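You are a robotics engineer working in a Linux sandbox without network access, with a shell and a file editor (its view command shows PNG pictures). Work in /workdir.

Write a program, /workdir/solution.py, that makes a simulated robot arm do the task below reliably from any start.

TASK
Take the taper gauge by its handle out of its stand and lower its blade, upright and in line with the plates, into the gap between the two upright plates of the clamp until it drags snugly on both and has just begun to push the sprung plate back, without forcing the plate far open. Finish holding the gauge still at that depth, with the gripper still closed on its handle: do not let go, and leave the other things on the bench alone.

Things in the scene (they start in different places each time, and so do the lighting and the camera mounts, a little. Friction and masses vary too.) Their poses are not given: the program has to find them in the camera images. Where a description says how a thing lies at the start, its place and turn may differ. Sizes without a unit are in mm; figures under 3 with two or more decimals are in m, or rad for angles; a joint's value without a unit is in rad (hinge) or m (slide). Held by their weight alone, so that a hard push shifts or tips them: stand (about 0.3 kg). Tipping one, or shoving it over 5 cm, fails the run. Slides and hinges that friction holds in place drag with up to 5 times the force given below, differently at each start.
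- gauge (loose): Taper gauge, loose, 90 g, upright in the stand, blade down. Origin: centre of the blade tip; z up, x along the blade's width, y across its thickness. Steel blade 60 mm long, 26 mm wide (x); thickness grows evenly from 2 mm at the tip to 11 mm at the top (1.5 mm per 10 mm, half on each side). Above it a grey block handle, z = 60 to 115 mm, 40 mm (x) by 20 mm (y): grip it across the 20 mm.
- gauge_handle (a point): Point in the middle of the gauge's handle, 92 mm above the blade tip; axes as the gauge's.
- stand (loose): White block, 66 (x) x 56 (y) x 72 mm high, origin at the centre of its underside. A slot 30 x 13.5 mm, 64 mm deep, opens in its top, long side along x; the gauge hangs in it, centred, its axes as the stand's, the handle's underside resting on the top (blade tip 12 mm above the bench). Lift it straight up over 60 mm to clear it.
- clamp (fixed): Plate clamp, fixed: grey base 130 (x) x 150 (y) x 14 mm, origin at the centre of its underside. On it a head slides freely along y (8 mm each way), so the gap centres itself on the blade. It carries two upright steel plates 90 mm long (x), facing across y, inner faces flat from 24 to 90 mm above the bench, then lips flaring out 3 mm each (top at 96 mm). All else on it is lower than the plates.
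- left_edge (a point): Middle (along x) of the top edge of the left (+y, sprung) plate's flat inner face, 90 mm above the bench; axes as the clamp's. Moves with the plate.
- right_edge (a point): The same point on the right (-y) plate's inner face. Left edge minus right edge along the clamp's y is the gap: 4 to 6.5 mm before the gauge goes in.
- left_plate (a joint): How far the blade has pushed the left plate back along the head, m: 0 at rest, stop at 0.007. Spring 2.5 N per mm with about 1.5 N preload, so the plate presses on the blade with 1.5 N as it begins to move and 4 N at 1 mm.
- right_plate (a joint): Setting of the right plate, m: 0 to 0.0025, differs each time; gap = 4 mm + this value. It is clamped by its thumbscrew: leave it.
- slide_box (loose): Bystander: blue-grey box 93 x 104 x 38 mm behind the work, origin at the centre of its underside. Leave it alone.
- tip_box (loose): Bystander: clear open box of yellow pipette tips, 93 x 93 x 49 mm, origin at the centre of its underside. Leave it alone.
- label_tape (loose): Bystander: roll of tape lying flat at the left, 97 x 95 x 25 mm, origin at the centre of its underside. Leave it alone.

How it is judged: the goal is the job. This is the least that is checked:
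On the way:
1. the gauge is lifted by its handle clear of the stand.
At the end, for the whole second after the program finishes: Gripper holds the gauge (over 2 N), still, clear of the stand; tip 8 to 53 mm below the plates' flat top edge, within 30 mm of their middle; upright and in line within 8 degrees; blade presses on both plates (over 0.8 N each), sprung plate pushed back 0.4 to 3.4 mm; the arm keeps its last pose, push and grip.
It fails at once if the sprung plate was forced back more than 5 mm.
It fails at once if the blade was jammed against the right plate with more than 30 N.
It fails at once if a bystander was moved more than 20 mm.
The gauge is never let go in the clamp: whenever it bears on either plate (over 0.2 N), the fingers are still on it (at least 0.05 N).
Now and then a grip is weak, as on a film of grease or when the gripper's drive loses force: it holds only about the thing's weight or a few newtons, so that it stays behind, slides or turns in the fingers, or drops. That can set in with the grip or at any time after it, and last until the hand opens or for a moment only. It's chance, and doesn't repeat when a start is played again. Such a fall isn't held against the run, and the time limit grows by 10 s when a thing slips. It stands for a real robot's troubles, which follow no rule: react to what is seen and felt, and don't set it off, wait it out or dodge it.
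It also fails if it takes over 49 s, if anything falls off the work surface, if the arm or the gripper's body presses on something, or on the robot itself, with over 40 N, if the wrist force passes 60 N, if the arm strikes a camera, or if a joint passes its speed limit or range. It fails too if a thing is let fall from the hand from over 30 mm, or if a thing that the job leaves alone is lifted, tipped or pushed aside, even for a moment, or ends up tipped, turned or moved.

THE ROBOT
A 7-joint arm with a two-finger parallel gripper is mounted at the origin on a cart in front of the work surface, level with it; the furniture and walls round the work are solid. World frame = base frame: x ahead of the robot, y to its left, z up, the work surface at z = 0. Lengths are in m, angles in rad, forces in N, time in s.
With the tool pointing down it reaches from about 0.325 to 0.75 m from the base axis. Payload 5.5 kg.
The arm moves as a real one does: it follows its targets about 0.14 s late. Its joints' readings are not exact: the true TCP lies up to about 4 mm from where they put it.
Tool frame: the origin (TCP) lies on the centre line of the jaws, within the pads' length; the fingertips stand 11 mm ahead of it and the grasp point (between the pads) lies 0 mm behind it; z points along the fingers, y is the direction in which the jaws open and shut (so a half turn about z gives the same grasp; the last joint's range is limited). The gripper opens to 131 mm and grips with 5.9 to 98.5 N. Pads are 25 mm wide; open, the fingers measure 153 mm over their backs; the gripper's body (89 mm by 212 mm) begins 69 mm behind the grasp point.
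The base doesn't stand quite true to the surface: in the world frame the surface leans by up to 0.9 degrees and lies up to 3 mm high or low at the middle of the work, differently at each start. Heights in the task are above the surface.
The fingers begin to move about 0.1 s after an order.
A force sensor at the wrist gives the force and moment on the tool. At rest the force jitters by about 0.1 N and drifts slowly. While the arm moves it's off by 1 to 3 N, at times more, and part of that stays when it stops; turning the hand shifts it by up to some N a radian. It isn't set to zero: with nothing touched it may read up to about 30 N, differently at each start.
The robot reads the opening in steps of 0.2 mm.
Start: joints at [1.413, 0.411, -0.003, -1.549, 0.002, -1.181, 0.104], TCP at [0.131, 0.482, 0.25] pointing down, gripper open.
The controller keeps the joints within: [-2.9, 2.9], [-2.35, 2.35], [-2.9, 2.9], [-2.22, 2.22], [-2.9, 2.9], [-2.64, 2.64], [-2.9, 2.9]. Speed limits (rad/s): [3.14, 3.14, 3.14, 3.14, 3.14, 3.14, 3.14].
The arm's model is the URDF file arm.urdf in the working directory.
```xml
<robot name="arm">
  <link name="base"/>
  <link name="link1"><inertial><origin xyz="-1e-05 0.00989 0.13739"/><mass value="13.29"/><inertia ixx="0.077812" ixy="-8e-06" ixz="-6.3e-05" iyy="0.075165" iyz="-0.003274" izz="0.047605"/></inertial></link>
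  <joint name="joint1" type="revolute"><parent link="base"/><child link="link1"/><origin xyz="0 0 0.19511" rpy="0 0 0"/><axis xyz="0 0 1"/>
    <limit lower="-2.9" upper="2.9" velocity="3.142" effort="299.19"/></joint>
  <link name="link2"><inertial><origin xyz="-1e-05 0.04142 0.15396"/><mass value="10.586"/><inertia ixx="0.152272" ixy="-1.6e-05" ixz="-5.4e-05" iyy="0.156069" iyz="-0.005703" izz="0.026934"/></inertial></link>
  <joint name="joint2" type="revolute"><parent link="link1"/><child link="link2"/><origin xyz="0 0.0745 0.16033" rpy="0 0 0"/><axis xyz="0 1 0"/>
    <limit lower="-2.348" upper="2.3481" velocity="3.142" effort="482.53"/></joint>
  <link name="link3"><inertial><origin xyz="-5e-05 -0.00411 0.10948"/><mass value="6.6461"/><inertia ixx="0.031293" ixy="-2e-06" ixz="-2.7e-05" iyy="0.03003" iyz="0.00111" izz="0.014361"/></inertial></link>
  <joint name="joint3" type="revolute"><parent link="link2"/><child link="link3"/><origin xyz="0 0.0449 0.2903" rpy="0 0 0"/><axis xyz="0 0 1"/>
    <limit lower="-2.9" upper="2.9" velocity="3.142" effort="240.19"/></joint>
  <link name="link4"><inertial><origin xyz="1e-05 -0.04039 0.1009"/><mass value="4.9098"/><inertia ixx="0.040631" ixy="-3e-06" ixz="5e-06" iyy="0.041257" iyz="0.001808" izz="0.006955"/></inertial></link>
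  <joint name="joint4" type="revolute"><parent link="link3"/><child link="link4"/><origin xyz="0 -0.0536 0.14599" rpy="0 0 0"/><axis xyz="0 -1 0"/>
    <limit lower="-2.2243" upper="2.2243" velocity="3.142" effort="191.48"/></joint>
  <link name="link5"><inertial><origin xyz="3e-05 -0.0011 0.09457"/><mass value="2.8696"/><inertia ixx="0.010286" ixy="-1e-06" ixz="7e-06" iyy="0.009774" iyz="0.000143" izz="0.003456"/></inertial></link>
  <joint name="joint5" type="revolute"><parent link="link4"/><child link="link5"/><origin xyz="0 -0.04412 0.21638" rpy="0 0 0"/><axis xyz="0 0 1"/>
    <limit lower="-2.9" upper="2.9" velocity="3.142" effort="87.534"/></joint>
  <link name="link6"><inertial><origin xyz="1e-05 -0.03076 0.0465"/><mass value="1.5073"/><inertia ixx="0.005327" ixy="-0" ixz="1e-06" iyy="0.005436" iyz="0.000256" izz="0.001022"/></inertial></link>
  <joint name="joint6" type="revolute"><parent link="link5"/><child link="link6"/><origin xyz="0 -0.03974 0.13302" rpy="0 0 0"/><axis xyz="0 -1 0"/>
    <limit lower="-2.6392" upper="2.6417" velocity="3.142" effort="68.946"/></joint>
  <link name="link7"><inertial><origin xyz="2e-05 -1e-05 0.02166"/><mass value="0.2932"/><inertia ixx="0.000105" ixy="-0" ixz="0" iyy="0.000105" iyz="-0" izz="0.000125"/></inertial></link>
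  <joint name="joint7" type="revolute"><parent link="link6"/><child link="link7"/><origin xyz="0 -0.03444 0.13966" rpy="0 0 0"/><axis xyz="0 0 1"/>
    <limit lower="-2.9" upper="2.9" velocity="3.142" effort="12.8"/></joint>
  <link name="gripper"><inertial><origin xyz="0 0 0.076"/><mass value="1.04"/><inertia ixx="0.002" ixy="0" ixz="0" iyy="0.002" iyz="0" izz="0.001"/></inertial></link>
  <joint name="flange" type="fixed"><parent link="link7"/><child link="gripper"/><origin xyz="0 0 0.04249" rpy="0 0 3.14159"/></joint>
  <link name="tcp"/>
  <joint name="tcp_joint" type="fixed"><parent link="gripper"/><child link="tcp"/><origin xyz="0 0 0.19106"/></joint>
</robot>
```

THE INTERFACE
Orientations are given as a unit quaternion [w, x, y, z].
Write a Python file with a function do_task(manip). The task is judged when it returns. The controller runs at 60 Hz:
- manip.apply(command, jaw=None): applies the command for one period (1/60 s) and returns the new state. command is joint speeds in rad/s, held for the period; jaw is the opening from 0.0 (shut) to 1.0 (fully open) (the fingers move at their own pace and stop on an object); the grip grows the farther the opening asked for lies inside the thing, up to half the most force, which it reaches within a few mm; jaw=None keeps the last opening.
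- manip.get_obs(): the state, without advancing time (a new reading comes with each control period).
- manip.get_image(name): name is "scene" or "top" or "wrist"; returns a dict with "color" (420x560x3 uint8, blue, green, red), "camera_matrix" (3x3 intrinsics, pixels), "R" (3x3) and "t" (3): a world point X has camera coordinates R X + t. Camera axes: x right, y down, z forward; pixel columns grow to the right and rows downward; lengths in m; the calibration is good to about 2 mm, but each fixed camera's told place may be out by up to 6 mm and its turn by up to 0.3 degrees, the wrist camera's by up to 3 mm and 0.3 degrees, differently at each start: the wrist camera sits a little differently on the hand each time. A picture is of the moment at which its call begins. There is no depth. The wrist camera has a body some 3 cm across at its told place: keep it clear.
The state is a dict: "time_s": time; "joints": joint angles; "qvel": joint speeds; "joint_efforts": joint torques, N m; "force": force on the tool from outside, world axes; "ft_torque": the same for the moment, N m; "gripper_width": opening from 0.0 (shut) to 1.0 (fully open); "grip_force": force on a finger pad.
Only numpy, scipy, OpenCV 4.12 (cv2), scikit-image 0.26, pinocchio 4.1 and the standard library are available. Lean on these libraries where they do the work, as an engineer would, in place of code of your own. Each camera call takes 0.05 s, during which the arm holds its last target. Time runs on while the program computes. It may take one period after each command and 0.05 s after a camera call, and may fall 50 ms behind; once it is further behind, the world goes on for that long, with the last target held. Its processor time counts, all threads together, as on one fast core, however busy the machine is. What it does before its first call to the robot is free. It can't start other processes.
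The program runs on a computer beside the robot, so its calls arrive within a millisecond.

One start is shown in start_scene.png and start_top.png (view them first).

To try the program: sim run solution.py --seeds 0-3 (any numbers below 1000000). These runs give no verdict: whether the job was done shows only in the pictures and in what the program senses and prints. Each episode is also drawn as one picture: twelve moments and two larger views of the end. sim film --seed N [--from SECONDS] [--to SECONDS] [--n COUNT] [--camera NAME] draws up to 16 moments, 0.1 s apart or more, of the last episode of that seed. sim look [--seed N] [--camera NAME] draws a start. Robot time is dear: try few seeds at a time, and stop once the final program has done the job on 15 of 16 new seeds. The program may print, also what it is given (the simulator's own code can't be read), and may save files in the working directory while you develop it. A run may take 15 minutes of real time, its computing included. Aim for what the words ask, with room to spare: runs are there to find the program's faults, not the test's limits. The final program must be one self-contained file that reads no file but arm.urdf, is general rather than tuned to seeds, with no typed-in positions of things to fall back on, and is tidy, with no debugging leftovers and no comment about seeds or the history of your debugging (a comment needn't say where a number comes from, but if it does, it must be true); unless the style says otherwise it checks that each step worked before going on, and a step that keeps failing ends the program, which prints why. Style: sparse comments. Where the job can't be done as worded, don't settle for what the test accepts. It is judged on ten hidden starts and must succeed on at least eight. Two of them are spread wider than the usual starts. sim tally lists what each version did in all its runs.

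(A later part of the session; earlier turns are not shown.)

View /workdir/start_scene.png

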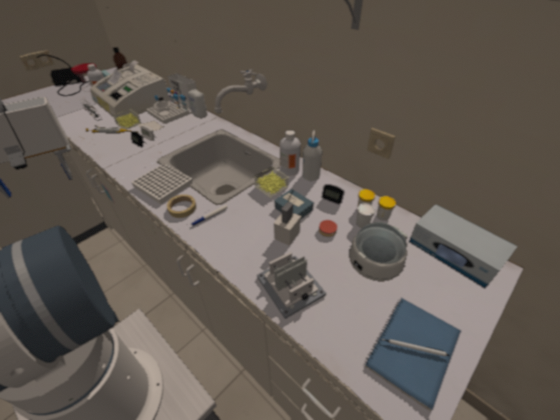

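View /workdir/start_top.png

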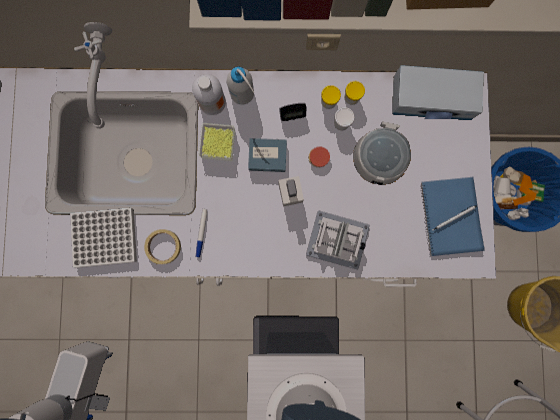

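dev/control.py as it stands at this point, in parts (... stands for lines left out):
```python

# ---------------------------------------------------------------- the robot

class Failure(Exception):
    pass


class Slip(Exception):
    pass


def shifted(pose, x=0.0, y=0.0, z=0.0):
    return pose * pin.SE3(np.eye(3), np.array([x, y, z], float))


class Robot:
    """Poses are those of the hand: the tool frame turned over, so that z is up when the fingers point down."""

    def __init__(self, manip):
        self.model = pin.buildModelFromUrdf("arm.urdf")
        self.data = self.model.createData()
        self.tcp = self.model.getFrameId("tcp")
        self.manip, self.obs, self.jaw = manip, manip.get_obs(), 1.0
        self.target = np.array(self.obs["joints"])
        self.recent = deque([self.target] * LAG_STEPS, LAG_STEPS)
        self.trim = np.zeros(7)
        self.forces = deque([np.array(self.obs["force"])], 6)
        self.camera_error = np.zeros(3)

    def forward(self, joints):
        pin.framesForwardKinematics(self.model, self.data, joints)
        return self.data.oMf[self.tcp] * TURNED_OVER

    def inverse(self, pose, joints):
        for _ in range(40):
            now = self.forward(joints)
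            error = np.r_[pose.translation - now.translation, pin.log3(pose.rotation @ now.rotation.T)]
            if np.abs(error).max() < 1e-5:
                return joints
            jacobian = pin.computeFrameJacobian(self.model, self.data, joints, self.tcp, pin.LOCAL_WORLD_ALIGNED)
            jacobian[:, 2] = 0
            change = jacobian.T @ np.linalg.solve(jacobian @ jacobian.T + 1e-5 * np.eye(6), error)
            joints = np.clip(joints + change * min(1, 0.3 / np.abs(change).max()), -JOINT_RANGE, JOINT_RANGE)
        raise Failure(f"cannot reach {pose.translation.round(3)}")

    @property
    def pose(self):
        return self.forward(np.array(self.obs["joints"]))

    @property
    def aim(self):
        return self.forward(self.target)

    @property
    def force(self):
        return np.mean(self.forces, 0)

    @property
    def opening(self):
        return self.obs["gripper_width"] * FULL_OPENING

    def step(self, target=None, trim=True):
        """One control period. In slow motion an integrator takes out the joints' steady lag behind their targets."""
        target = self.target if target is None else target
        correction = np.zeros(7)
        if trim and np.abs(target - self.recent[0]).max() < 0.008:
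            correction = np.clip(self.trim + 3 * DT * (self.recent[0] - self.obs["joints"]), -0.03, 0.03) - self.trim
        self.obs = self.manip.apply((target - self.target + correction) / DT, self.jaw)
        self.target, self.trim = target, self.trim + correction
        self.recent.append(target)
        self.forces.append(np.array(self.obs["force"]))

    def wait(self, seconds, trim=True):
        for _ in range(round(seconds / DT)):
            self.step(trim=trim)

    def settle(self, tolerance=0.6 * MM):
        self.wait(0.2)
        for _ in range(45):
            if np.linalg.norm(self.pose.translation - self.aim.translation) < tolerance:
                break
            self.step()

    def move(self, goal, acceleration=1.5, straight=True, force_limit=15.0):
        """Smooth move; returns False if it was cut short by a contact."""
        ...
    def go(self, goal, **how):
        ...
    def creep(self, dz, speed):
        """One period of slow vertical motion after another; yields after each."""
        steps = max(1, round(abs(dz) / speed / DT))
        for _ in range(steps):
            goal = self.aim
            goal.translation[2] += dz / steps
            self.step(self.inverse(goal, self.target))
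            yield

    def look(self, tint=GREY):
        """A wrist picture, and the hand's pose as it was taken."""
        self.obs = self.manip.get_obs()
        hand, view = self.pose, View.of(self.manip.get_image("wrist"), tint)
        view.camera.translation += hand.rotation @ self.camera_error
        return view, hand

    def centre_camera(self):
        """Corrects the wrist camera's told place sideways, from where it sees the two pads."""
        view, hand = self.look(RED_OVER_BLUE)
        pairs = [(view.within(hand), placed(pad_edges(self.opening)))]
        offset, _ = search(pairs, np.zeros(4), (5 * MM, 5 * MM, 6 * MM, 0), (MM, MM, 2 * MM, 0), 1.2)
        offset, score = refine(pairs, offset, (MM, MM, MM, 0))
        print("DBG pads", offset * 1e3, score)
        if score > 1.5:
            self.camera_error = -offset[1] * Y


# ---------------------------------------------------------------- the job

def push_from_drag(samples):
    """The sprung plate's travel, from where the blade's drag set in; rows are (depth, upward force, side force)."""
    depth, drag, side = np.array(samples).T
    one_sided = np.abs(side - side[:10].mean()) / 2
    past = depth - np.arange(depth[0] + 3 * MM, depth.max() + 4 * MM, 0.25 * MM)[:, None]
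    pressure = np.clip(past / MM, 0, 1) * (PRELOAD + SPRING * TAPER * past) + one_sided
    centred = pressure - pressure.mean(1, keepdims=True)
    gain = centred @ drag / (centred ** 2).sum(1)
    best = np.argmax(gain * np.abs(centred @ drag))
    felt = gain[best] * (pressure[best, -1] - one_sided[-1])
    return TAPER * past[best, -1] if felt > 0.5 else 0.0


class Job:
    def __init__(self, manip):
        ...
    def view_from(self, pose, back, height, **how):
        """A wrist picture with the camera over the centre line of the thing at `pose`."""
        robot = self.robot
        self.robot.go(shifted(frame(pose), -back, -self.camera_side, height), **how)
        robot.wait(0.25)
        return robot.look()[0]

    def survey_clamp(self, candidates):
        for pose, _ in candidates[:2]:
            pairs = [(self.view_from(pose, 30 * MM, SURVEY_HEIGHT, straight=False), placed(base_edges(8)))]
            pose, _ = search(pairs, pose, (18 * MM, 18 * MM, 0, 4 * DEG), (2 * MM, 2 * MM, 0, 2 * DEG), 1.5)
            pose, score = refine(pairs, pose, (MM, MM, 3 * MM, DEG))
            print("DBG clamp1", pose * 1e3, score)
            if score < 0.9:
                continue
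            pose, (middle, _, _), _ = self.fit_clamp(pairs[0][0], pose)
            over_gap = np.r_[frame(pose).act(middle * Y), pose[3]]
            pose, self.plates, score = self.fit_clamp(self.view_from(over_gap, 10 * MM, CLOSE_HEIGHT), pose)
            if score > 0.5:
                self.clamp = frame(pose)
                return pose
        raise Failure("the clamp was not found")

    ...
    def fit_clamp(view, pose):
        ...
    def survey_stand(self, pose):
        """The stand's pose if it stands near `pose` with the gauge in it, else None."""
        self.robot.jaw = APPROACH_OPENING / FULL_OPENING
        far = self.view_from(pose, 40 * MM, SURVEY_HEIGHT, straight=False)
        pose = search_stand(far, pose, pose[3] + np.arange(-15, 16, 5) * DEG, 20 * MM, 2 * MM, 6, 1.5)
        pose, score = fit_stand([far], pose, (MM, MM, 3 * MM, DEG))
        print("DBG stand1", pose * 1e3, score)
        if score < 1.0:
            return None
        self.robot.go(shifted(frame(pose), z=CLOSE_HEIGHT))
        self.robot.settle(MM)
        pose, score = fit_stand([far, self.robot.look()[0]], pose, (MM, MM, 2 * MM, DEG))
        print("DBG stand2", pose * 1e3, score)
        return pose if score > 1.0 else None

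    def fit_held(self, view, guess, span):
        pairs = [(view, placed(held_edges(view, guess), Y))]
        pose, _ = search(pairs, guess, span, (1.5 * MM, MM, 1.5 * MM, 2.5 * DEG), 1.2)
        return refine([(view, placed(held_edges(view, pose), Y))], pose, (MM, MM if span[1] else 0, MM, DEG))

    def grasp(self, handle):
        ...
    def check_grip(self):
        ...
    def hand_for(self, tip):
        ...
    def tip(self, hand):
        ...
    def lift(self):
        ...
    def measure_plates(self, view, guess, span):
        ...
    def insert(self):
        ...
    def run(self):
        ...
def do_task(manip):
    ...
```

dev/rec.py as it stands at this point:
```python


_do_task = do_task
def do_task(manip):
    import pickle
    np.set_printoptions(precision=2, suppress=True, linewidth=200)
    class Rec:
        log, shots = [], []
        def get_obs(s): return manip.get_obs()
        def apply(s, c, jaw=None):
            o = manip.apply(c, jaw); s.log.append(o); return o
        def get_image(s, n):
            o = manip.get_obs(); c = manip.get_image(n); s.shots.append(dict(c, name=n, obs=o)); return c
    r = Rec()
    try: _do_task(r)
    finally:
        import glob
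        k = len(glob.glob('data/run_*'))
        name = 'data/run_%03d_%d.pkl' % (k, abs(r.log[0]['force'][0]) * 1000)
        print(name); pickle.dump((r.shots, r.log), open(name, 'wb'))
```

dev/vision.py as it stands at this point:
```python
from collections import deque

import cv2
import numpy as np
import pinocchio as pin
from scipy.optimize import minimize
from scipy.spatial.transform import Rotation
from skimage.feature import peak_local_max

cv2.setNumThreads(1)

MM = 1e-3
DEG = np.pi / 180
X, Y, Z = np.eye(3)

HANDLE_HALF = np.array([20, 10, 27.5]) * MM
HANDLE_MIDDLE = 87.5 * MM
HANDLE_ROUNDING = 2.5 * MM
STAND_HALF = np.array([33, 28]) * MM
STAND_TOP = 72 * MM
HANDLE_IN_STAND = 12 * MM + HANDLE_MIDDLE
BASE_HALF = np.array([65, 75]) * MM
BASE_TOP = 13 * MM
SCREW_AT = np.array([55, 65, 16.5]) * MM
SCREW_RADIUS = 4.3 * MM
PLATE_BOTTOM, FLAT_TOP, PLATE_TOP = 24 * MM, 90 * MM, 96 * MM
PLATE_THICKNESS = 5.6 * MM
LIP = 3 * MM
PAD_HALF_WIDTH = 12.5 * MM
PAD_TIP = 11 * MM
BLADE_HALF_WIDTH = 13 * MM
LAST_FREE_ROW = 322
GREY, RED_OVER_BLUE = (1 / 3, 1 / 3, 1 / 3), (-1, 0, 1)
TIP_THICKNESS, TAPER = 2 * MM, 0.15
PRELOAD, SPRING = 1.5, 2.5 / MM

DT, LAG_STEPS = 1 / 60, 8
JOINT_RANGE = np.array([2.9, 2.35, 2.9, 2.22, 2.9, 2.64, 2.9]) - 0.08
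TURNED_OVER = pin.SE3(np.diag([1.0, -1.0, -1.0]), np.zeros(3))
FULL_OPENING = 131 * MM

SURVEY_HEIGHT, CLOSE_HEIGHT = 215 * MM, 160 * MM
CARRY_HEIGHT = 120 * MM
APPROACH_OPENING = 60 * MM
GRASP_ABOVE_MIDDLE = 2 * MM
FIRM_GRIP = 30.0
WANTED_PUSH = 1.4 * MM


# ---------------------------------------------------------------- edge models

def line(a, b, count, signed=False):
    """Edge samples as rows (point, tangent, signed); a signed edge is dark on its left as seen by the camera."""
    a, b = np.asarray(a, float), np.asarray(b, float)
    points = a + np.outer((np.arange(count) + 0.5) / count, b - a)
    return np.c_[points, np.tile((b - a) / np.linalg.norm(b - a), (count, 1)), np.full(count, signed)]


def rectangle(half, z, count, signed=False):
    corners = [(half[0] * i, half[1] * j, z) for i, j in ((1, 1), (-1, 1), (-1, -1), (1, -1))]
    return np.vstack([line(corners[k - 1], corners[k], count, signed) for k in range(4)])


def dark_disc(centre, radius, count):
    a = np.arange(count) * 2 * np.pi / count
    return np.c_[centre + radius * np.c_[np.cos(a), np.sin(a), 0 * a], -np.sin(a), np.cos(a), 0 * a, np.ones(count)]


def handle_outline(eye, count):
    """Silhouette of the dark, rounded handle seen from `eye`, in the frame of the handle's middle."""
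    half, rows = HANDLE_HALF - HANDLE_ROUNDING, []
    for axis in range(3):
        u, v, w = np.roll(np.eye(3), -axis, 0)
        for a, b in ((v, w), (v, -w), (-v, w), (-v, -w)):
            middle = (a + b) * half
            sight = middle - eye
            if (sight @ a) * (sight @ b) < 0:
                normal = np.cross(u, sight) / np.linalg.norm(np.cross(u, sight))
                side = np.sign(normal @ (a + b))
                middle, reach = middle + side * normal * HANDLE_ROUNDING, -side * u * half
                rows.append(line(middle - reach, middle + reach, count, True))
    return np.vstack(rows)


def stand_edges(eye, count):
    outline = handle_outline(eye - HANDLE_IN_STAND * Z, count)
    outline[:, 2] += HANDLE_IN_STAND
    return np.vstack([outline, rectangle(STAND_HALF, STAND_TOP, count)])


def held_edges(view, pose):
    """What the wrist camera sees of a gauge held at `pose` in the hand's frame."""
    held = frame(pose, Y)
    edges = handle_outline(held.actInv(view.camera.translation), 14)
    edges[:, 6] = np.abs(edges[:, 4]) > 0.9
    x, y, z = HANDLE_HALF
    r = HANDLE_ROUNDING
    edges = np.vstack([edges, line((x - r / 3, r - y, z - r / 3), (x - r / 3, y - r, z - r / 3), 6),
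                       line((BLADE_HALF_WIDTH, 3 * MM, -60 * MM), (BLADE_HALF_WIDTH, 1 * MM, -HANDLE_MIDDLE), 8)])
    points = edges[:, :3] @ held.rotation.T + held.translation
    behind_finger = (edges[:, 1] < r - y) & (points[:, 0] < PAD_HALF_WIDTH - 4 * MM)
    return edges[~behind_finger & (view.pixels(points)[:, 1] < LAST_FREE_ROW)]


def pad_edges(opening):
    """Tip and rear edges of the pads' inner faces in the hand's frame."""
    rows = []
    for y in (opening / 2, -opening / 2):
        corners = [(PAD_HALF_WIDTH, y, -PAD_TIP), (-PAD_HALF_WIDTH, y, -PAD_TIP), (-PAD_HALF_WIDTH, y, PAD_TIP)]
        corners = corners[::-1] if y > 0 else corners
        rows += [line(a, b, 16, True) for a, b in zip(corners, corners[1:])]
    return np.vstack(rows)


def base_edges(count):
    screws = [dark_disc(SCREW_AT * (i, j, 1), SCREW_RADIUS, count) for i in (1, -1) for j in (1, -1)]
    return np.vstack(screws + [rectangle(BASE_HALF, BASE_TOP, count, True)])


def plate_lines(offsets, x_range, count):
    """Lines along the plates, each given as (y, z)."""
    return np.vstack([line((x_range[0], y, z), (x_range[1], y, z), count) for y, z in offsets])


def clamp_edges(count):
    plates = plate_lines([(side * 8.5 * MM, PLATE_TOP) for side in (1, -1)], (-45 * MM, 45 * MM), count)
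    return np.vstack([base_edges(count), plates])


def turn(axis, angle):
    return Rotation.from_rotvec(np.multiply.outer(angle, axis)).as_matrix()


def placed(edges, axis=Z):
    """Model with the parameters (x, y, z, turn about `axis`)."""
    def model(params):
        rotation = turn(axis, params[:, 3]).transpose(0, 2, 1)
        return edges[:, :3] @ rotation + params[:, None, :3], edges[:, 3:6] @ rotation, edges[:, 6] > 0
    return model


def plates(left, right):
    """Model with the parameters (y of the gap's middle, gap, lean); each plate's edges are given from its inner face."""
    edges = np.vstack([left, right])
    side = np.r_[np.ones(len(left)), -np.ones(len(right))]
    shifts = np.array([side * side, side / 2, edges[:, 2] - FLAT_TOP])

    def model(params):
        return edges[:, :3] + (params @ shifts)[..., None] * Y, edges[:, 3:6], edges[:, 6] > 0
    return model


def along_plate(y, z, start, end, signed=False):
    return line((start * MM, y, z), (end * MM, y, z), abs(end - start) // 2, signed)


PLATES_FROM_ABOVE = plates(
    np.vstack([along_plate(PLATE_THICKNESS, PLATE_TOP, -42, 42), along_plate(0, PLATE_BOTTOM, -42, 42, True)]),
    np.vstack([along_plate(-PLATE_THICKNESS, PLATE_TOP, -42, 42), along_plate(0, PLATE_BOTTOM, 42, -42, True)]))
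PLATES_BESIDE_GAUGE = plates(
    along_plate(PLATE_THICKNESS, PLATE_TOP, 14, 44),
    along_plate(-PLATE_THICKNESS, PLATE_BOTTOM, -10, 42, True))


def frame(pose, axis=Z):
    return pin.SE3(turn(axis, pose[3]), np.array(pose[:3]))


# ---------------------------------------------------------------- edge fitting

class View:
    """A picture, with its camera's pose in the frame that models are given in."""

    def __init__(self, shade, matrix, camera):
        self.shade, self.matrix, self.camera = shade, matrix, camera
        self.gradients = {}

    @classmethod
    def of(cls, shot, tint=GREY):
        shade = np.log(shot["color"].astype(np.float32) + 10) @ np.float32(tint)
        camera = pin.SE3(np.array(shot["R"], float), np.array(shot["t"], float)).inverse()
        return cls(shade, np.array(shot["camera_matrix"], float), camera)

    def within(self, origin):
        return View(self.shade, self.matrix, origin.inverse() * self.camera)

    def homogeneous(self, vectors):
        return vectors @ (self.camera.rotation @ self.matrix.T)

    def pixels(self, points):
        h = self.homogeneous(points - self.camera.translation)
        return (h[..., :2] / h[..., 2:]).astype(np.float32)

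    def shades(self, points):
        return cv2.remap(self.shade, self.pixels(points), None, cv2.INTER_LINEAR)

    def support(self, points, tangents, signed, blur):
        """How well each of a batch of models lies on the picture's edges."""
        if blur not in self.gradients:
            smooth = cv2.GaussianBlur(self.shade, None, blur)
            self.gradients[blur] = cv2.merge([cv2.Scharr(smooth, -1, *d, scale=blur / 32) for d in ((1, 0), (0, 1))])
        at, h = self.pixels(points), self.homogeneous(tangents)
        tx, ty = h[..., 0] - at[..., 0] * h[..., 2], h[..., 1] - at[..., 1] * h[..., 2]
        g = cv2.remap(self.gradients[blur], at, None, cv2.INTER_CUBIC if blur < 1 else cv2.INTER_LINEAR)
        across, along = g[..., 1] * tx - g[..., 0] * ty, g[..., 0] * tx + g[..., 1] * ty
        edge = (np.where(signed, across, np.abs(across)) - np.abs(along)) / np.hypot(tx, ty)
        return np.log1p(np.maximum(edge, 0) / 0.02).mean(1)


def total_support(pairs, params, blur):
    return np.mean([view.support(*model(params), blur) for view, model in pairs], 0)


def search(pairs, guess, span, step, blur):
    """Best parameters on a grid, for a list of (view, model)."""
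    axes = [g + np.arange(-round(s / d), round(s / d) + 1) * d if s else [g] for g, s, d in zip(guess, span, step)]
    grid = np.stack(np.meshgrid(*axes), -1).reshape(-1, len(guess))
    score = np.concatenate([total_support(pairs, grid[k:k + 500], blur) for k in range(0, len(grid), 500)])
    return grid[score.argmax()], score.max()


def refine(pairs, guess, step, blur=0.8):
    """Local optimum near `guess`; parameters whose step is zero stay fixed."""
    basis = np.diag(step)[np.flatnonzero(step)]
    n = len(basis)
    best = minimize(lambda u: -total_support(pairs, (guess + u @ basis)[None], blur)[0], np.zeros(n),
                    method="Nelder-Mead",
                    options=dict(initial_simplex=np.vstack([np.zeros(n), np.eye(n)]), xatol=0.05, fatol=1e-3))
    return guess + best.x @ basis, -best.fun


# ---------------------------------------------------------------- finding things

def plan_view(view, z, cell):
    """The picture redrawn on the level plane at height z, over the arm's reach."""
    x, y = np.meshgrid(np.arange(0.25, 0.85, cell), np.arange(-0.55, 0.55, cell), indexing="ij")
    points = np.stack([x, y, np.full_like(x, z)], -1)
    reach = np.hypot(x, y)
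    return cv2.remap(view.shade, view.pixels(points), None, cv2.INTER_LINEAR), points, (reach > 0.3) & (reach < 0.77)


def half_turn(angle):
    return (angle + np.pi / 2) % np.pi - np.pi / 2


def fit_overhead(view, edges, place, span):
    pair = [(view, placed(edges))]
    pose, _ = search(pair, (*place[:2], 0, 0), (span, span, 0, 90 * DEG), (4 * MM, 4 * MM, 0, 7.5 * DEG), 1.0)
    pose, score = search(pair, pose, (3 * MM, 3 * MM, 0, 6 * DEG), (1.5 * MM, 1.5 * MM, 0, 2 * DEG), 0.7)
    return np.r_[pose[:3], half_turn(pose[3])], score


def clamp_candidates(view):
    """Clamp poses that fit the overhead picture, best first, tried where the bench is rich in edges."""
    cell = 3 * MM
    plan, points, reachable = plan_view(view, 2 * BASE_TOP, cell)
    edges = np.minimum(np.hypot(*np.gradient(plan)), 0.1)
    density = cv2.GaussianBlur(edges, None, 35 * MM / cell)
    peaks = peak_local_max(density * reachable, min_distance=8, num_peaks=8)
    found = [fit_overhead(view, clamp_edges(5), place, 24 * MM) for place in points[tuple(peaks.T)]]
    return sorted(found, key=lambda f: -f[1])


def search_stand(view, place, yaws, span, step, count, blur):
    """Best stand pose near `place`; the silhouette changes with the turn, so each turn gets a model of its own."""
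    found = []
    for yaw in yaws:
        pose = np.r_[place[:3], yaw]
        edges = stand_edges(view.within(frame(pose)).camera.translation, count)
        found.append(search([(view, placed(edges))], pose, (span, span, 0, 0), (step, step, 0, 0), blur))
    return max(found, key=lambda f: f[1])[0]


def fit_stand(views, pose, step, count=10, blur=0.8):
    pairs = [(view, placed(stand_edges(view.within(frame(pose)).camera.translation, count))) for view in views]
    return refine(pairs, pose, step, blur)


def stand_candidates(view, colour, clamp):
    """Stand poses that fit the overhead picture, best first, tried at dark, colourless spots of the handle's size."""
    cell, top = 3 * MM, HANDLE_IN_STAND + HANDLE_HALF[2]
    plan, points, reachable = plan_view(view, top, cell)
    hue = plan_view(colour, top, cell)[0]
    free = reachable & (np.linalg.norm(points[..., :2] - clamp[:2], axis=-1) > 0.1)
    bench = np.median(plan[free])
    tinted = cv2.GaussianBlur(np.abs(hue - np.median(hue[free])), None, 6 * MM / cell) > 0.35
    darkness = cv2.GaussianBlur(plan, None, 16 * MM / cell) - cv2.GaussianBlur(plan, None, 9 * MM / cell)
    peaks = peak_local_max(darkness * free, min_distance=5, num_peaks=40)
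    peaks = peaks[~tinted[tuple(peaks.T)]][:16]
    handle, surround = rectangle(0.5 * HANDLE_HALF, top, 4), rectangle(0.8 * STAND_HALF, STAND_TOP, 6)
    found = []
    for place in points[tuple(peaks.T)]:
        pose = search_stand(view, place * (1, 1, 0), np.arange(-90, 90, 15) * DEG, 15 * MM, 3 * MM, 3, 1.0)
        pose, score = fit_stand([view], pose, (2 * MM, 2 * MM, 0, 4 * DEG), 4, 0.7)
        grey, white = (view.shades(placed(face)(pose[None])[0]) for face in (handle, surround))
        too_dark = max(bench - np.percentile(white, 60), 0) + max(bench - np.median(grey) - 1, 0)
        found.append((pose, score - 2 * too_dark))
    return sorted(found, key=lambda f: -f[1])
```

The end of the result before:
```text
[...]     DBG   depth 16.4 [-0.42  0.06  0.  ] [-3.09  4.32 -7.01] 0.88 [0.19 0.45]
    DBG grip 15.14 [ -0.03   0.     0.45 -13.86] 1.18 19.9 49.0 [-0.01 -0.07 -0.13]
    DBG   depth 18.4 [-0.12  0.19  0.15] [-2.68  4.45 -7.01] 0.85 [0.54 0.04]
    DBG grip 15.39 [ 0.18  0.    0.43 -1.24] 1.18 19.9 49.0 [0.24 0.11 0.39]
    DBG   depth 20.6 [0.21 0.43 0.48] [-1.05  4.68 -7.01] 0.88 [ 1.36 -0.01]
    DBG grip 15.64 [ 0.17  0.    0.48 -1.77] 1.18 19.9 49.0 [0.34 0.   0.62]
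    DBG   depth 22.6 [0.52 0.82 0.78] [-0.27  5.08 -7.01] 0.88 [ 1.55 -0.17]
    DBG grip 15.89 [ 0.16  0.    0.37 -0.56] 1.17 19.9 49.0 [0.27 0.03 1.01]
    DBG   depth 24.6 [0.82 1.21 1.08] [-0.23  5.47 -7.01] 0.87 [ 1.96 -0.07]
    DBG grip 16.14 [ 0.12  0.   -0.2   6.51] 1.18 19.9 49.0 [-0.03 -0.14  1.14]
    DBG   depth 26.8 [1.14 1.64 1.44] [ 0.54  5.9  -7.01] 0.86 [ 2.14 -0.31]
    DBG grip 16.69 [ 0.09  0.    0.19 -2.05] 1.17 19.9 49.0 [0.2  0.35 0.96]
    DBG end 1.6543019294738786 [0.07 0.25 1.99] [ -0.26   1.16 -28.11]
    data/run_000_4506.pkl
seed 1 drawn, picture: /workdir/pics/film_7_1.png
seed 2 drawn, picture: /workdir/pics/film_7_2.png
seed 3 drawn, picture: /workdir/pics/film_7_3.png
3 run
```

```bash
cd /workdir; python3 - <<'E'
s=open('dev/control.py').read()
s=s.replace('''    def step(self, target=None, trim=True):
        """One control period. In slow motion an integrator takes out the joints' steady lag behind their targets."""
''','''    def step(self, target=None, trim=False):
        """One control period; with `trim`, an integrator works off the joints' steady offset from their targets."""
''').replace("        if trim and np.abs(target - self.recent[0]).max() < 0.008:","        if trim:")
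s=s.replace('''    def wait(self, seconds, trim=True):
        for _ in range(round(seconds / DT)):
            self.step(trim=trim)
''','''    def wait(self, seconds):
        for _ in range(round(seconds / DT)):
            self.step()
''').replace('''                break
            self.step()

    def move''','''                break
            self.step(trim=True)

    def move''')
s=s.replace('''    @property
    def opening''','''    @property
    def grip(self):
        return self.obs["grip_force"]

    @property
    def opening''')
s=s.replace('''"""One period of slow vertical motion after another; yields after each."""''','''"""Slow vertical motion that yields after every control period."""''')
i=s.index("    def fit_held(");j=s.index("def do_task")
s=s[:i]+'''    def find_stand(self, overhead):
        colour = View.of(self.overhead, RED_OVER_BLUE)
        for pose, _ in stand_candidates(overhead, colour, self.clamp.translation)[:4]:
            if self.survey_stand(np.r_[pose[:2], self.clamp.translation[2], half_turn(pose[3])]):
                return shifted(self.stand, z=HANDLE_IN_STAND)
        raise Failure("the gauge was not found")

    def find_in_clamp(self):
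        """The handle's pose if the gauge stands between the plates, else None."""
        robot = self.robot
        robot.go(shifted(self.entry, x=-30 * MM, z=CARRY_HEIGHT + 30 * MM), straight=False)
        robot.wait(0.25)
        view = robot.look()[0].within(self.entry)
        pose = np.array([0, 0, HANDLE_MIDDLE - 25 * MM, 0])
        for span, step in (((24 * MM, 6 * MM, 21 * MM, 12 * DEG), (2 * MM, 1.5 * MM, 7 * MM, 6 * DEG)),
                           ((2 * MM, MM, 6 * MM, 4 * DEG), (MM, 0.5 * MM, 2 * MM, 2 * DEG))):
            pairs = [(view, placed(handle_outline(frame(pose, Y).actInv(view.camera.translation), 6), Y))]
            pose, _ = search(pairs, pose, span, step, 1.5)
        pose, score = refine(pairs, pose, (MM, MM, 2 * MM, DEG))
        print("DBG in clamp", pose * 1e3, score)
        return self.entry * frame(pose, Y) if score > 1.2 else None

    def find_again(self):
        """The handle's pose after the gauge has left the fingers."""
        robot = self.robot
        robot.release()
        robot.rise_to(self.entry.translation[2] + CARRY_HEIGHT + 10 * MM)
        places = [(self.stand, self.find_in_stand), (self.entry, self.find_in_clamp)]
        for _, find in sorted(places, key=lambda p: np.linalg.norm(robot.aim.actInv(p[0].translation)[:2])):
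            handle = find()
            if handle is not None:
                return handle
        raise Failure("the gauge fell, and stands neither in its stand nor in the clamp")

    def find_in_stand(self):
        if self.survey_stand(np.r_[self.stand.translation, pin.rpy.matrixToRpy(self.stand.rotation)[2]]):
            return shifted(self.stand, z=HANDLE_IN_STAND)
        return None

    def grasp(self, handle):
        robot = self.robot
        robot.go(shifted(handle, z=CLOSE_HEIGHT - HANDLE_IN_STAND))
        robot.go(shifted(handle, z=GRASP_ABOVE_MIDDLE), acceleration=0.8, force_limit=8)
        robot.settle()
        robot.close()
        view, hand = robot.look()
        self.hold = Hold(view.within(hand), hand.actInv(handle.translation))
        print("DBG grasp %.1f" % robot.obs["time_s"], self.hold.pose * 1e3, self.hold.first * 1e3, self.hold.score, robot.opening, robot.grip)

    def check_grip(self):
        """Updates where the gauge sits in the fingers, and returns the picture."""
        robot = self.robot
        view, hand = robot.look()
        if abs(robot.opening - 2 * HANDLE_HALF[1]) > 4 * MM or not self.hold.update(view.within(hand)):
            raise Dropped("the gauge has left the fingers")
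        if self.hold.slid or robot.grip < FIRM_GRIP:
            print("DBG grip %.2f" % robot.obs["time_s"], self.hold.pose * 1e3, round(robot.opening * 1e3, 1), round(robot.grip, 1))
        return view

    def tip_in(self, origin):
        return origin.actInv(self.hold.tip(self.robot.pose).translation)

    def lift(self):
        """Straight up to carrying height; any slip on the way calls for a new grip."""
        robot = self.robot
        for rise in (12 * MM, 30 * MM, CARRY_HEIGHT):
            if robot.grip < FIRM_GRIP or self.hold.slid:
                break
            goal = robot.aim
            goal.translation[2] += min(rise, CARRY_HEIGHT - self.tip_in(self.clamp)[2])
            robot.go(goal, acceleration=0.8)
            robot.wait(0.15)
            self.check_grip()
        if robot.grip < FIRM_GRIP or self.hold.slid:
            raise Slip("the grip is weak")

    def withdraw(self):
        """Draws the blade out of the clamp; False if it stays behind, before the fingers can slide off it."""
        robot = self.robot
        while self.tip_in(self.entry)[2] < 15 * MM:
            if self.hold.pose[2] < -22 * MM and self.tip_in(self.entry)[2] < 0:
                return False
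            for _ in robot.creep(5 * MM, 0.03):
                pass
            self.check_grip()
        return True

    def put_back(self):
        """Seats the gauge in its stand, feeling for the slot if the blade meets the top."""
        robot = self.robot
        for offset in np.array([0, 2.5, -2.5, 5, -5]) * MM:
            tip = self.tip_in(self.stand)
            if offset or tip[2] > STAND_TOP - 8 * MM or np.hypot(*tip[:2]) > 30 * MM:
                if np.hypot(*tip[:2]) > 30 * MM:
                    robot.rise_to(robot.aim.translation[2] + CARRY_HEIGHT - self.tip_in(self.clamp)[2])
                    robot.go(self.hold.hand(shifted(self.stand, z=CARRY_HEIGHT)), acceleration=0.6, straight=False)
                    self.check_grip()
                robot.go(self.hold.hand(shifted(self.stand, x=offset, z=STAND_TOP + 8 * MM)), acceleration=0.6)
                robot.settle(0.4 * MM)
                self.check_grip()
            if self.lower_into_stand():
                return
        raise Failure("the gauge would not go back into its stand")

    def lower_into_stand(self):
        robot = self.robot
        zero, height_in_hand = robot.force, self.hold.pose[2]
        while True:
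            tip = self.tip_in(self.stand)[2]
            inside, left = tip < STAND_TOP - 10 * MM, tip - (HANDLE_IN_STAND - HANDLE_MIDDLE)
            if left < 4 * MM:
                return True
            dz, speed = (min(left / 2, 15 * MM), 0.04) if inside else (4 * MM, 0.02)
            blocked = any(robot.force[2] - zero[2] > 3 for _ in robot.creep(-dz, speed))
            self.check_grip()
            print("DBG lower", self.tip_in(self.stand) * 1e3, robot.force - zero, blocked)
            if blocked or self.hold.pose[2] > height_in_hand + 4 * MM:
                return left < 20 * MM
            height_in_hand = min(height_in_hand, self.hold.pose[2])

    def measure_gap(self, view):
        pairs = [(view.within(self.clamp), PLATES_BESIDE_GAUGE)]
        guess = np.r_[self.tip_in(self.clamp)[1], self.gap + 0.8 * MM, self.lean]
        fit, _ = search(pairs, guess, (2.4 * MM, 2 * MM, 0), (0.4 * MM, 0.4 * MM, 0), 0.8)
        return refine(pairs, fit, (0.3 * MM, 0.3 * MM, 0), 0.7)[0][1]

    def enter(self):
        """Brings the blade's tip in between the lips."""
        robot = self.robot
        robot.go(self.hold.hand(shifted(self.entry, z=CARRY_HEIGHT - FLAT_TOP)), acceleration=0.8, straight=False)
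        robot.wait(0.15)
        for offset in np.array([0, 3, -3]) * MM:
            self.check_grip()
            if robot.grip < LEAST_GRIP:
                raise Slip("the grip is weak")
            robot.go(self.hold.hand(shifted(self.entry, y=offset, z=12 * MM)), acceleration=0.5)
            robot.settle(0.4 * MM)
            zero = robot.force
            if not any(robot.force[2] - zero[2] > 4 for _ in robot.creep(-14 * MM, 0.02)):
                return
        raise Failure("the blade does not enter the gap")

    def sink(self):
        """Lowers the blade until the sprung plate has begun to give, and returns how far it has.

        That is taken as the median of what the blade's depth, the picture of the plates and the drag say."""
        robot = self.robot
        zero, drags, rest_gaps, still = robot.force, [], [], False
        while True:
            if still:
                robot.wait(0.4)
            else:
                for _ in robot.creep(-2 * MM, 0.01):
                    drags.append((-self.tip_in(self.entry)[2], *(robot.obs["force"] - zero) @ self.entry.rotation[:, :0:-1]))
                    if np.linalg.norm(robot.force - zero) > 15:
                        raise Failure("the blade jams")
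            gap, depth = self.measure_gap(self.check_grip()), -self.tip_in(self.entry)[2]
            if depth < 10 * MM or not rest_gaps:
                rest_gaps.append(gap)
            pushes = np.array([TIP_THICKNESS + TAPER * depth - self.gap, gap - np.median(rest_gaps),
                               TAPER * max(depth - drag_onset(drags), 0)])
            push = np.median(pushes)
            if still or push > 0.7 * MM or self.hold.slid:
                print("DBG   %.1f" % robot.obs["time_s"], self.tip_in(self.entry) * 1e3, pushes * 1e3, robot.force - zero, still)
            at_limit = depth > DEEPEST or self.hold.pose[2] > MOST_RIDE_UP
            enough = push > WANTED_PUSH - 0.3 * MM
            if robot.grip < LEAST_GRIP and still:
                raise Slip("the grip is weak")
            if still and (at_limit or push > LEAST_PUSH and not self.hold.slid or enough):
                return push
            still = enough or at_limit

    def run(self):
        self.robot.centre_camera()
        overhead = View.of(self.overhead)
        self.survey_clamp(clamp_candidates(overhead))
        handle = self.find_stand(overhead)
        for _ in range(4):
            try:
                try:
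                    self.grasp(handle)
                    self.lift()
                    self.enter()
                    push = self.sink()
                    if push < LEAST_PUSH:
                        raise Slip("the blade does not push the plate back")
                    print(f"Gauge held {-self.tip_in(self.entry)[2] / MM:.0f} mm deep, plate pushed back {push / MM:.1f} mm.")
                    return
                except Slip as trouble:
                    print(f"Taking a new grip: {trouble}.")
                    if np.hypot(*self.tip_in(self.entry)[:2]) < 45 * MM and not self.withdraw():
                        self.sink()
                        return
                    self.put_back()
            except Dropped as trouble:
                print(f"Taking a new grip: {trouble}.")
            handle = self.find_again()
        raise Failure("the grip keeps failing")


'''+s[j:]
s=s.replace('''class Slip(Exception):
    pass
''','''class Slip(Exception):
    pass


class Dropped(Exception):
    pass
''')
s=s.replace('''    def look(self''','''    def rise_to(self, z):
        goal = self.aim
        if z > goal.translation[2]:
            goal.translation[2] = z
            self.go(goal, acceleration=0.8)

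    def close(self):
        self.jaw = 0.0
        for _ in range(75):
            self.step()
            if self.grip > FIRM_GRIP:
                break
        self.wait(0.15)

    def release(self):
        self.jaw = APPROACH_OPENING / FULL_OPENING
        for _ in range(90):
            self.step()
            if self.opening > APPROACH_OPENING - 10 * MM:
                return
        raise Failure("the gripper does not open")

    def look(self''')
s=s.replace('''        print("DBG pads", offset * 1e3, score)
        if score > 1.5:
            self.camera_error = -offset[1] * Y
''','''        if score > 1.5:
            self.camera_error = -offset[1] * Y
        else: print("DBG pads", offset * 1e3, score)
        self.camera_side = (hand.actInv(view.camera.translation) + self.camera_error)[1]
''').replace("-self.camera_side, height","-robot.camera_side, height").replace("        self.robot.go(shifted(frame(pose), -back","        robot.go(shifted(frame(pose), -back")
i=s.index("def push_from_drag");j=s.index("class Job")
s=s[:i]+'''class Hold:
    """Where the handle sits in the fingers, as (x, y, z, pitch) in the hand's frame."""

    def __init__(self, view, position):
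        self.pose = self.grasped = np.array([position[0], 0, position[2], 0])
        self.first, self.score = self.fit(view, self.pose, (1.5 * MM, 0, 3 * MM, 0))
        self.seen, self.slid = self.first, False

    @staticmethod
    def fit(view, guess, span, step=(1.5 * MM, 0, 1.5 * MM, 2.5 * DEG)):
        pose, _ = search([(view, placed(held_edges(view, guess), Y))], guess, span, step, 1.2)
        return refine([(view, placed(held_edges(view, pose), Y))], pose, (MM, 0, MM, DEG))

    def update(self, view):
        """False if the handle is no longer to be seen between the fingers."""
        seen, score = self.fit(view, self.seen, (1.5 * MM, 0, 6 * MM, 2.5 * DEG))
        if score < 0.6 * self.score or np.any(np.abs(seen - self.seen) > SLIP_NOTICED):
            wide = self.fit(view, np.array([0, 0, -10 * MM, 0]), (8 * MM, 0, 30 * MM, 20 * DEG), (2 * MM, 0, 3 * MM, 4 * DEG))
            print("DBG wide", seen * 1e3, score, wide[0] * 1e3, wide[1], self.score)
            seen, score = max((seen, score), wide, key=lambda f: f[1])
        self.seen = seen
        self.slid = self.slid or np.any(np.abs(seen - self.first) > SLIP_NOTICED)
        if self.slid:
            self.pose = self.grasped + seen - self.first
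        return score > 0.5

    def tip(self, hand):
        return shifted(hand * frame(self.pose, Y), z=-HANDLE_MIDDLE)

    def hand(self, tip):
        return shifted(tip, z=HANDLE_MIDDLE) * frame(self.pose, Y).inverse()


def drag_onset(samples):
    """The depth at which the blade began to bear on both plates, or infinity; rows are (depth, drag, side force)."""
    depth, drag, side = np.array(samples).T
    onsets = np.arange(8 * MM, depth.max(), 0.25 * MM)
    if len(onsets) == 0:
        return np.inf
    past = depth - onsets[:, None]
    both = np.clip(past / MM, 0, 1) * (PRELOAD + SPRING * TAPER * past)
    pressure = both + np.abs(side - np.median(side)) / 2
    pressure -= pressure.mean(1, keepdims=True)
    gain = pressure @ drag / (pressure ** 2).sum(1)
    best = np.argmax(gain * np.abs(pressure @ drag))
    return onsets[best] if gain[best] * both[best].max() > 0.5 else np.inf


'''+s[j:]
s=s.replace('''            print("DBG clamp1", pose * 1e3, score)
''','')
s=s.replace('''            pose, self.plates, score = self.fit_clamp(self.view_from(over_gap, 10 * MM, CLOSE_HEIGHT), pose)
            if score > 0.5:
                self.clamp = frame(pose)
                return pose
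''','''            close = self.view_from(over_gap, 10 * MM, CLOSE_HEIGHT)
            pose, (middle, gap, self.lean), score = self.fit_clamp(close, pose)
            if score > 0.5:
                self.clamp, self.gap = frame(pose), np.clip(gap, 4 * MM, 6.5 * MM)
                self.entry = shifted(self.clamp, y=middle, z=FLAT_TOP)
                return
''')
s=s.replace('''"""The stand's pose if it stands near `pose` with the gauge in it, else None."""''','''"""Measures the stand near `pose`; False unless it is there with the gauge seated in it."""''')
s=s.replace('''        if score < 1.0:
            return None
''','''        if score < 1.0:
            return False
''').replace('''        return pose if score > 1.0 else None
''','''        if score > 1.0:
            self.stand = frame(pose)
        return score > 1.0
''')
open('dev/control.py','w').write(s)
s=open('dev/vision.py').read()
s=s.replace("FIRM_GRIP = 30.0\nWANTED_PUSH = 1.4 * MM\n","""FIRM_GRIP, LEAST_GRIP = 30.0, 4.0
SLIP_NOTICED = np.array([1.5 * MM, MM, 2.5 * MM, 3.5 * DEG])
WANTED_PUSH, LEAST_PUSH = 1.4 * MM, 0.7 * MM
DEEPEST, MOST_RIDE_UP = 46 * MM, 18 * MM
""")
open('dev/vision.py','w').write(s)
E
cat dev/vision.py dev/control.py dev/rec.py > dev/try.py; sim run dev/try.py --seeds 20,23,24,25,44,52
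```

```text
seed 20: ran (19.18 s, 0.53 s of it while the program computed)
  peaks (forces smoothed over 0.04 s; joint_speed as a share of its limit): {'wrist_N': 2.44, 'joint_speed': 0.57}
  printed:
    DBG clamp [ 500.72 -152.47   -0.56   13.82] 1.5004257391634337 [-5.98  4.2  -7.92] 1.4649978092887155
    DBG clamp [ 500.67 -152.73    0.22   14.66] 1.2595327575562665 [ 0.22  3.39 -3.33] 1.0773599222833148
    DBG stand1 [435.79 214.82  -2.69 286.68] 1.4121552279414455
    DBG stand2 [435.77 214.91  -2.31 281.7 ] 1.3807195711041653
    DBG grasp 8.6 [ 0.19  0.   -1.81  0.  ] [-0.23  0.   -3.61 13.29] 1.3515574504152592 0.019886819221967965 49.23255980014801
    DBG grip 15.30 [  0.25   0.     0.98 -37.26] 19.9 49.2
    DBG   15.3 [ 4.29  1.84 -3.77] [-1.43  0.    0.  ] [ 0.15 -0.32  0.17] False
    DBG grip 15.55 [  0.24   0.     0.3  -32.33] 19.9 49.2
    DBG   15.6 [ 3.86  2.1  -6.53] [-1.02 -0.32  0.  ] [-0.01  0.12  0.28] False
    DBG grip 15.80 [  0.44   0.     0.96 -30.45] 19.9 49.2
    DBG   15.8 [ 3.89  2.06 -7.86] [-0.82  0.    0.  ] [ 0.07 -0.26  0.25] False
    DBG grip 16.05 [  0.28   0.     0.26 -29.  ] 19.9 49.2
    DBG   16.1 [  3.61   2.06 -10.57] [-0.41  0.02  0.  ] [ 0.11 -0.24  0.26] False
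    DBG grip 16.30 [  0.4    0.     0.43 -24.51] 19.9 49.2
    DBG   16.3 [  3.37   2.09 -12.37] [-0.14  0.11  0.13] [0.12 0.15 0.74] False
    DBG grip 16.55 [  0.31   0.     1.04 -34.05] 19.9 49.2
    DBG   16.6 [  4.11   2.07 -13.74] [0.06 0.36 0.34] [-0.01 -0.27  1.24] False
    DBG grip 16.80 [  0.46   0.     0.23 -19.56] 19.9 49.2
    DBG   16.8 [  2.98   2.07 -16.6 ] [ 0.49 -2.3   0.76] [0.01 0.17 1.45] False
    DBG grip 17.05 [  0.44   0.     0.85 -28.78] 19.9 49.2
    DBG   17.1 [  3.76   2.06 -17.95] [ 0.69 -1.75  0.97] [ 0.17 -0.08  1.87] False
    DBG grip 17.30 [ 0.49  0.   -0.47 -7.46] 19.9 49.2
    DBG   17.3 [  1.95   2.06 -21.31] [ 1.2  -1.26  1.47] [ 0.08 -0.09  2.23] False
    DBG grip 17.75 [  0.52   0.     0.02 -13.36] 19.9 49.2
    DBG   17.8 [  2.45   2.31 -22.19] [ 1.33 -0.93  1.6 ] [-0.15 -0.26  2.33] True
    Gauge held 22 mm deep, plate pushed back 1.3 mm.
    data/run_004_10853.pkl
seed 23: ran (31.97 s, 0.49 s of it while the program computed)
  peaks (forces smoothed over 0.04 s; joint_speed as a share of its limit): {'wrist_N': 3.09, 'joint_speed': 0.41}
  printed:
    DBG clamp [ 509.74  172.14    0.33 -272.39] 1.6942302503706497 [  8.72   3.4  -13.58] 1.3579969261845823
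    DBG clamp [ 509.96  172.22    0.58 -271.42] 1.3472496414403679 [-1.16  2.73 -0.55] 1.350558632966136
    DBG stand1 [ 541.28 -107.87    5.25 -523.69] 1.654252995132349
    DBG stand2 [ 541.39 -107.67    3.99 -527.43] 1.6201121450860825
    DBG grasp 7.9 [-0.32  0.   -1.85  0.  ] [-0.3   0.   -2.46 17.12] 1.6839385508469946 0.019886819221967965 49.097639322280884
    DBG grip 8.37 [-0.32  0.   -1.85  0.  ] 19.9 23.7
    Taking a new grip: the grip is weak.
    DBG grip 8.58 [-0.32  0.   -1.85  0.  ] 19.9 23.7
    DBG lower [ 1.54  0.33 25.26] [ 0.3  -0.06 -0.73] False
    DBG grip 8.80 [-0.32  0.   -1.85  0.  ] 19.9 23.7
    DBG lower [ 3.95  1.33 20.18] [ 0.23 -0.66 -0.51] False
    DBG grip 8.95 [-0.32  0.   -1.85  0.  ] 19.9 23.7
    DBG lower [ 1.67  0.37 13.09] [ 0.14 -0.27 -0.9 ] False
    DBG stand1 [ 541.83 -107.41    3.22 -522.75] 1.5884145614325615
    DBG stand2 [ 542.   -107.27    3.42 -533.3 ] 1.5765423759039756
    DBG grasp 14.8 [-0.01  0.   -1.74  0.  ] [-0.04  0.   -1.83 15.35] 1.7077976148193785 0.019886819221967965 49.22482967376709
    DBG grip 15.23 [-0.01  0.   -1.74  0.  ] 19.9 16.1
    Taking a new grip: the grip is weak.
    DBG grip 15.42 [-0.01  0.   -1.74  0.  ] 19.9 16.1
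    DBG lower [-0.39 -2.1  23.12] [-0.25  0.22 -0.58] False
    DBG grip 15.60 [-0.01  0.   -1.74  0.  ] 19.9 16.1
    DBG lower [ 3.71 -0.26 22.86] [-0.26  0.58 -0.36] False
    DBG grip 15.78 [-0.01  0.   -1.74  0.  ] 19.9 16.1
    DBG lower [ 1.89 -1.11 14.94] [-0.84  0.34 -0.8 ] False
    DBG stand1 [ 541.58 -108.04    2.09 -528.39] 1.5916749177341736
    DBG stand2 [ 541.68 -107.87    2.41 -539.23] 1.6135867153330974
    DBG grasp 21.4 [ 0.57  0.   -1.43  0.  ] [ 1.06  0.   -0.72 12.8 ] 1.7028193971832903 0.019886819221967965 49.21876072883606
    DBG   29.9 [ -0.42   0.23 -26.96] [2.04 0.68 0.86] [-0.26  0.35  1.85] False
    DBG   30.2 [ -0.42   0.21 -28.97] [2.34 0.94 1.12] [-0.27  0.47  2.34] False
    DBG   30.6 [ -0.47   0.13 -30.28] [2.54 1.13 1.32] [-0.08  0.54  2.71] True
    Gauge held 30 mm deep, plate pushed back 1.3 mm.
    data/run_006_12967.pkl
seed 24: ran (4.58 s, 0.48 s of it while the program computed)
  peaks (forces smoothed over 0.04 s; joint_speed as a share of its limit): {'wrist_N': 2.65, 'joint_speed': 0.55}
  printed:
    DBG clamp [ 510.66 -119.88   -7.02    4.48] 1.8121468929044544 [ 3.24  2.84 -9.08] 1.761117807107255
    DBG clamp [ 510.48 -120.11   -6.09    4.6 ] 1.4985345531530345 [ 3.96  3.56 -7.64] 1.360504371030291
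    Stopped: cannot reach [0.74 0.18 0.21]
    data/run_003_1868.pkl
seed 25: ran (26.2 s, 0.45 s of it while the program computed)
  peaks (forces smoothed over 0.04 s; joint_speed as a share of its limit): {'wrist_N': 2.68, 'joint_speed': 0.52}
  printed:
    DBG clamp [488.49  88.74  -2.08 -93.81] 1.6577551365671244 [ -2.14   2.98 -33.13] 1.2614439755219455
    DBG clamp [488.47  88.42  -1.16 -93.62] 1.4061742251544318 [ -2.2    3.46 -19.12] 1.1742589791739722
    DBG stand1 [ 454.63 -105.75   -0.13  663.79] 1.3869242200566538
    DBG stand2 [ 454.63 -105.6     1.3   655.16] 1.420676618172002
    DBG grasp 8.4 [ 0.57  0.   -2.05  0.  ] [ 0.08  0.   -2.46 38.56] 1.5538897314822537 0.019886819221967965 49.21025276184082
    DBG grip 8.87 [ 0.57  0.   -2.05  0.  ] 19.9 20.5
    Taking a new grip: the grip is weak.
    DBG grip 9.05 [ 0.57  0.   -2.05  0.  ] 19.9 20.5
    DBG lower [-0.19 -1.64 23.65] [-0.09  0.06 -0.52] False
    DBG grip 9.25 [ 0.57  0.   -2.05  0.  ] 19.9 20.5
    DBG lower [ 2.9  -4.53 21.26] [-0.51  0.76  0.12] False
    DBG grip 9.42 [ 0.57  0.   -2.05  0.  ] 19.9 20.5
    DBG lower [ 0.76 -2.55 13.94] [-0.41  0.13 -0.79] False
    DBG stand1 [ 456.16 -107.      0.06  667.41] 1.3774831093765514
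    DBG stand2 [ 456.07 -106.81    1.06  657.91] 1.4015046646665483
    DBG grasp 14.9 [ 1.51  0.   -1.84  0.  ] [ 0.6   0.   -2.18 24.09] 1.5920048337580635 0.019886819221967965 49.24662888050079
    DBG   24.1 [ -0.48   0.96 -31.07] [2.66 0.69 0.84] [ 0.09 -0.11  1.57] False
    DBG   24.4 [ -0.49   0.94 -33.08] [2.96 0.9  1.14] [-0.04 -0.14  1.95] False
    DBG   24.9 [ -0.55   0.9  -34.37] [3.16 1.11 1.33] [ 0.32 -0.08  2.18] True
    Gauge held 34 mm deep, plate pushed back 1.3 mm.
    data/run_005_818.pkl
seed 44: ran (19.31 s, 0.38 s of it while the program computed)
  peaks (forces smoothed over 0.04 s; joint_speed as a share of its limit): {'wrist_N': 2.61, 'joint_speed': 0.47}
  printed:
    DBG clamp [534.86  80.58  -3.53 325.62] 1.7403056423798098 [ 0.91  4.22 26.21] 1.2820711388508346
    DBG clamp [535.04  80.47  -2.81 326.66] 1.4893042697389867 [ 0.96  3.64 17.11] 1.1378489300529016
    DBG stand1 [ 515.9  -178.18    3.55 -464.73] 1.5274880500031613
    DBG stand2 [ 515.83 -177.97    1.27 -468.38] 1.5883681039448647
    DBG grasp 7.7 [ 0.32  0.   -1.43  0.  ] [ 0.27  0.   -1.81  9.85] 1.853251153721783 0.019886819221967965 49.20482575893402
    DBG   17.0 [  0.02   0.79 -33.07] [2.96 0.68 0.8 ] [ 0.04 -0.07  1.71] False
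    DBG   17.3 [ -0.03   0.65 -35.07] [3.26 1.03 1.1 ] [-0.5  -0.01  1.8 ] False
    DBG   17.5 [ -0.03   0.64 -37.07] [3.56 1.15 1.4 ] [-0.24 -0.12  2.32] False
    DBG   18.0 [ -0.09   0.64 -38.37] [3.76 1.48 1.59] [-0.36 -0.07  2.56] True
    Gauge held 38 mm deep, plate pushed back 1.6 mm.
    data/run_007_7380.pkl
seed 52: ran (53.58 s, 0.8 s of it while the program computed)
  peaks (forces smoothed over 0.04 s; joint_speed as a share of its limit): {'wrist_N': 17.7, 'joint_speed': 0.54}
  printed:
    DBG clamp [ 523.93  -99.98   -6.82 -347.17] 1.7627934589039114 [  7.7    4.03 -15.36] 1.1270277227528307
    DBG clamp [ 523.84 -100.22   -6.76 -346.93] 1.3344836639756323 [4.85 3.77 3.92] 1.087891526552624
    DBG stand1 [ 583.88   68.77   -6.03 -432.22] 1.6991135329629834
    DBG stand2 [ 583.92   68.71   -6.41 -429.76] 1.6647807114094775
    DBG grasp 8.4 [-0.38  0.   -1.79  0.  ] [ 0.1   0.   -1.77 22.68] 1.8098955062820716 0.019886819221967965 49.24713492393494
    DBG grip 8.87 [-0.38  0.   -1.79  0.  ] 19.9 28.3
    Taking a new grip: the grip is weak.
    DBG grip 9.05 [-0.38  0.   -1.79  0.  ] 19.9 28.3
    DBG lower [-0.08 -1.87 23.3 ] [-0.27  0.14 -0.6 ] False
    DBG grip 9.23 [-0.38  0.   -1.79  0.  ] 19.9 28.3
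    DBG lower [ 3.41  0.49 23.05] [-0.8   0.54  0.15] False
    DBG grip 9.42 [-0.38  0.   -1.79  0.  ] 19.9 28.3
    DBG lower [ 2.05 -0.8  14.9 ] [-0.29  0.21 -0.77] False
    DBG stand1 [ 583.97   67.77   -9.6  -428.74] 1.6106909487597523
    DBG stand2 [ 584.06   67.95   -7.87 -436.15] 1.6237587271139546
    DBG grasp 14.9 [-0.42  0.   -1.72  0.  ] [ 0.76  0.   -0.41 28.55] 1.8022232935468092 0.019886819221967965 49.21772003173828
    DBG grip 15.43 [-0.42  0.   -1.72  0.  ] 19.9 28.3
    Taking a new grip: the grip is weak.
    DBG grip 15.63 [-0.42  0.   -1.72  0.  ] 19.9 28.3
    DBG lower [ 0.22 -1.67 24.5 ] [-0.44 -0.2  -0.97] False
    DBG grip 15.83 [-0.94  0.   -1.77 63.65] 19.9 28.3
    DBG lower [-2.18  0.37 22.02] [-0.71 -0.19 -0.01] False
    DBG grip 16.02 [-0.88  0.   -1.89 55.94] 19.9 28.3
    DBG lower [-3.48 -1.21 13.2 ] [-0.84 -0.43 -0.69] False
    DBG stand1 [ 583.96   67.07  -11.72 -439.61] 1.5356403381821553
    DBG stand2 [ 584.26   67.26   -8.6  -442.65] 1.5325825750940554
    DBG grasp 21.6 [-0.09  0.   -1.58  0.  ] [ 1.01  0.    0.39 27.6 ] 1.8136106569396542 0.019886819221967965 49.21790957450867
    DBG   31.5 [ -0.14   1.46 -36.86] [3.53 3.99 0.  ] [-0.11 -0.08  0.03] False
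    DBG   32.0 [ -0.23   1.47 -38.18] [ 3.73 -0.12  0.  ] [-0.18  0.18 -0.2 ] True
    DBG   33.0 [ -0.04   1.31 -44.83] [4.72 3.93 0.  ] [-0.11  0.68  0.07] False
    DBG   33.4 [ -0.16   1.27 -46.16] [ 4.92 -0.27  0.  ] [0.13 0.36 0.03] True
    Taking a new grip: the blade does not push the plate back.
    DBG lower [ 0.4  -0.14 79.28] [ 0.09 -0.21  0.36] False
    DBG lower [ 0.15 -0.48 74.76] [-0.11 -0.52  0.21] False
    DBG lower [ 0.18 -0.52 70.72] [0.31 0.29 0.  ] False
    DBG lower [ 0.25 -0.6  66.73] [-0.12 -0.46  0.19] False
    DBG lower [ 0.44 -0.79 62.77] [ 0.11 -0.05 -0.17] False
    DBG lower [ 0.44 -0.8  58.77] [ 0.07 -0.2   0.22] False
    DBG lower [ 0.42 -1.16 46.4 ] [-0.07  0.31  0.53] False
    DBG lower [ 0.64 -1.39 31.6 ] [-0.03 -0.09 -0.57] False
    DBG lower [ 0.94 -1.37 21.75] [-0.11 -0.44  0.18] False
    DBG lower [ 0.58 -1.65 16.17] [-0.31 -0.06 -0.44] False
    DBG lower [ 0.75 -1.38 13.16] [-0.2  -0.35 -0.43] False
    DBG stand1 [ 585.59   65.63   -8.8  -446.5 ] 1.4784765026598523
    DBG stand2 [ 585.04   66.22   -8.44 -453.55] 1.5002950801063943
    DBG grasp 46.9 [ 0.25  0.   -1.57  0.  ] [ 1.34  0.   -0.03 22.86] 1.7872275575015428 0.019886819221967965 49.17099595069885
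    Stopped: the blade jams
    data/run_008_3044.pkl
seed 20 drawn, picture: /workdir/pics/film_13_20.png
seed 23 drawn, picture: /workdir/pics/film_13_23.png
seed 24 drawn, picture: /workdir/pics/film_13_24.png
seed 25 drawn, picture: /workdir/pics/film_13_25.png
seed 44 drawn, picture: /workdir/pics/film_13_44.png
seed 52 drawn, picture: /workdir/pics/film_13_52.png
6 run
```

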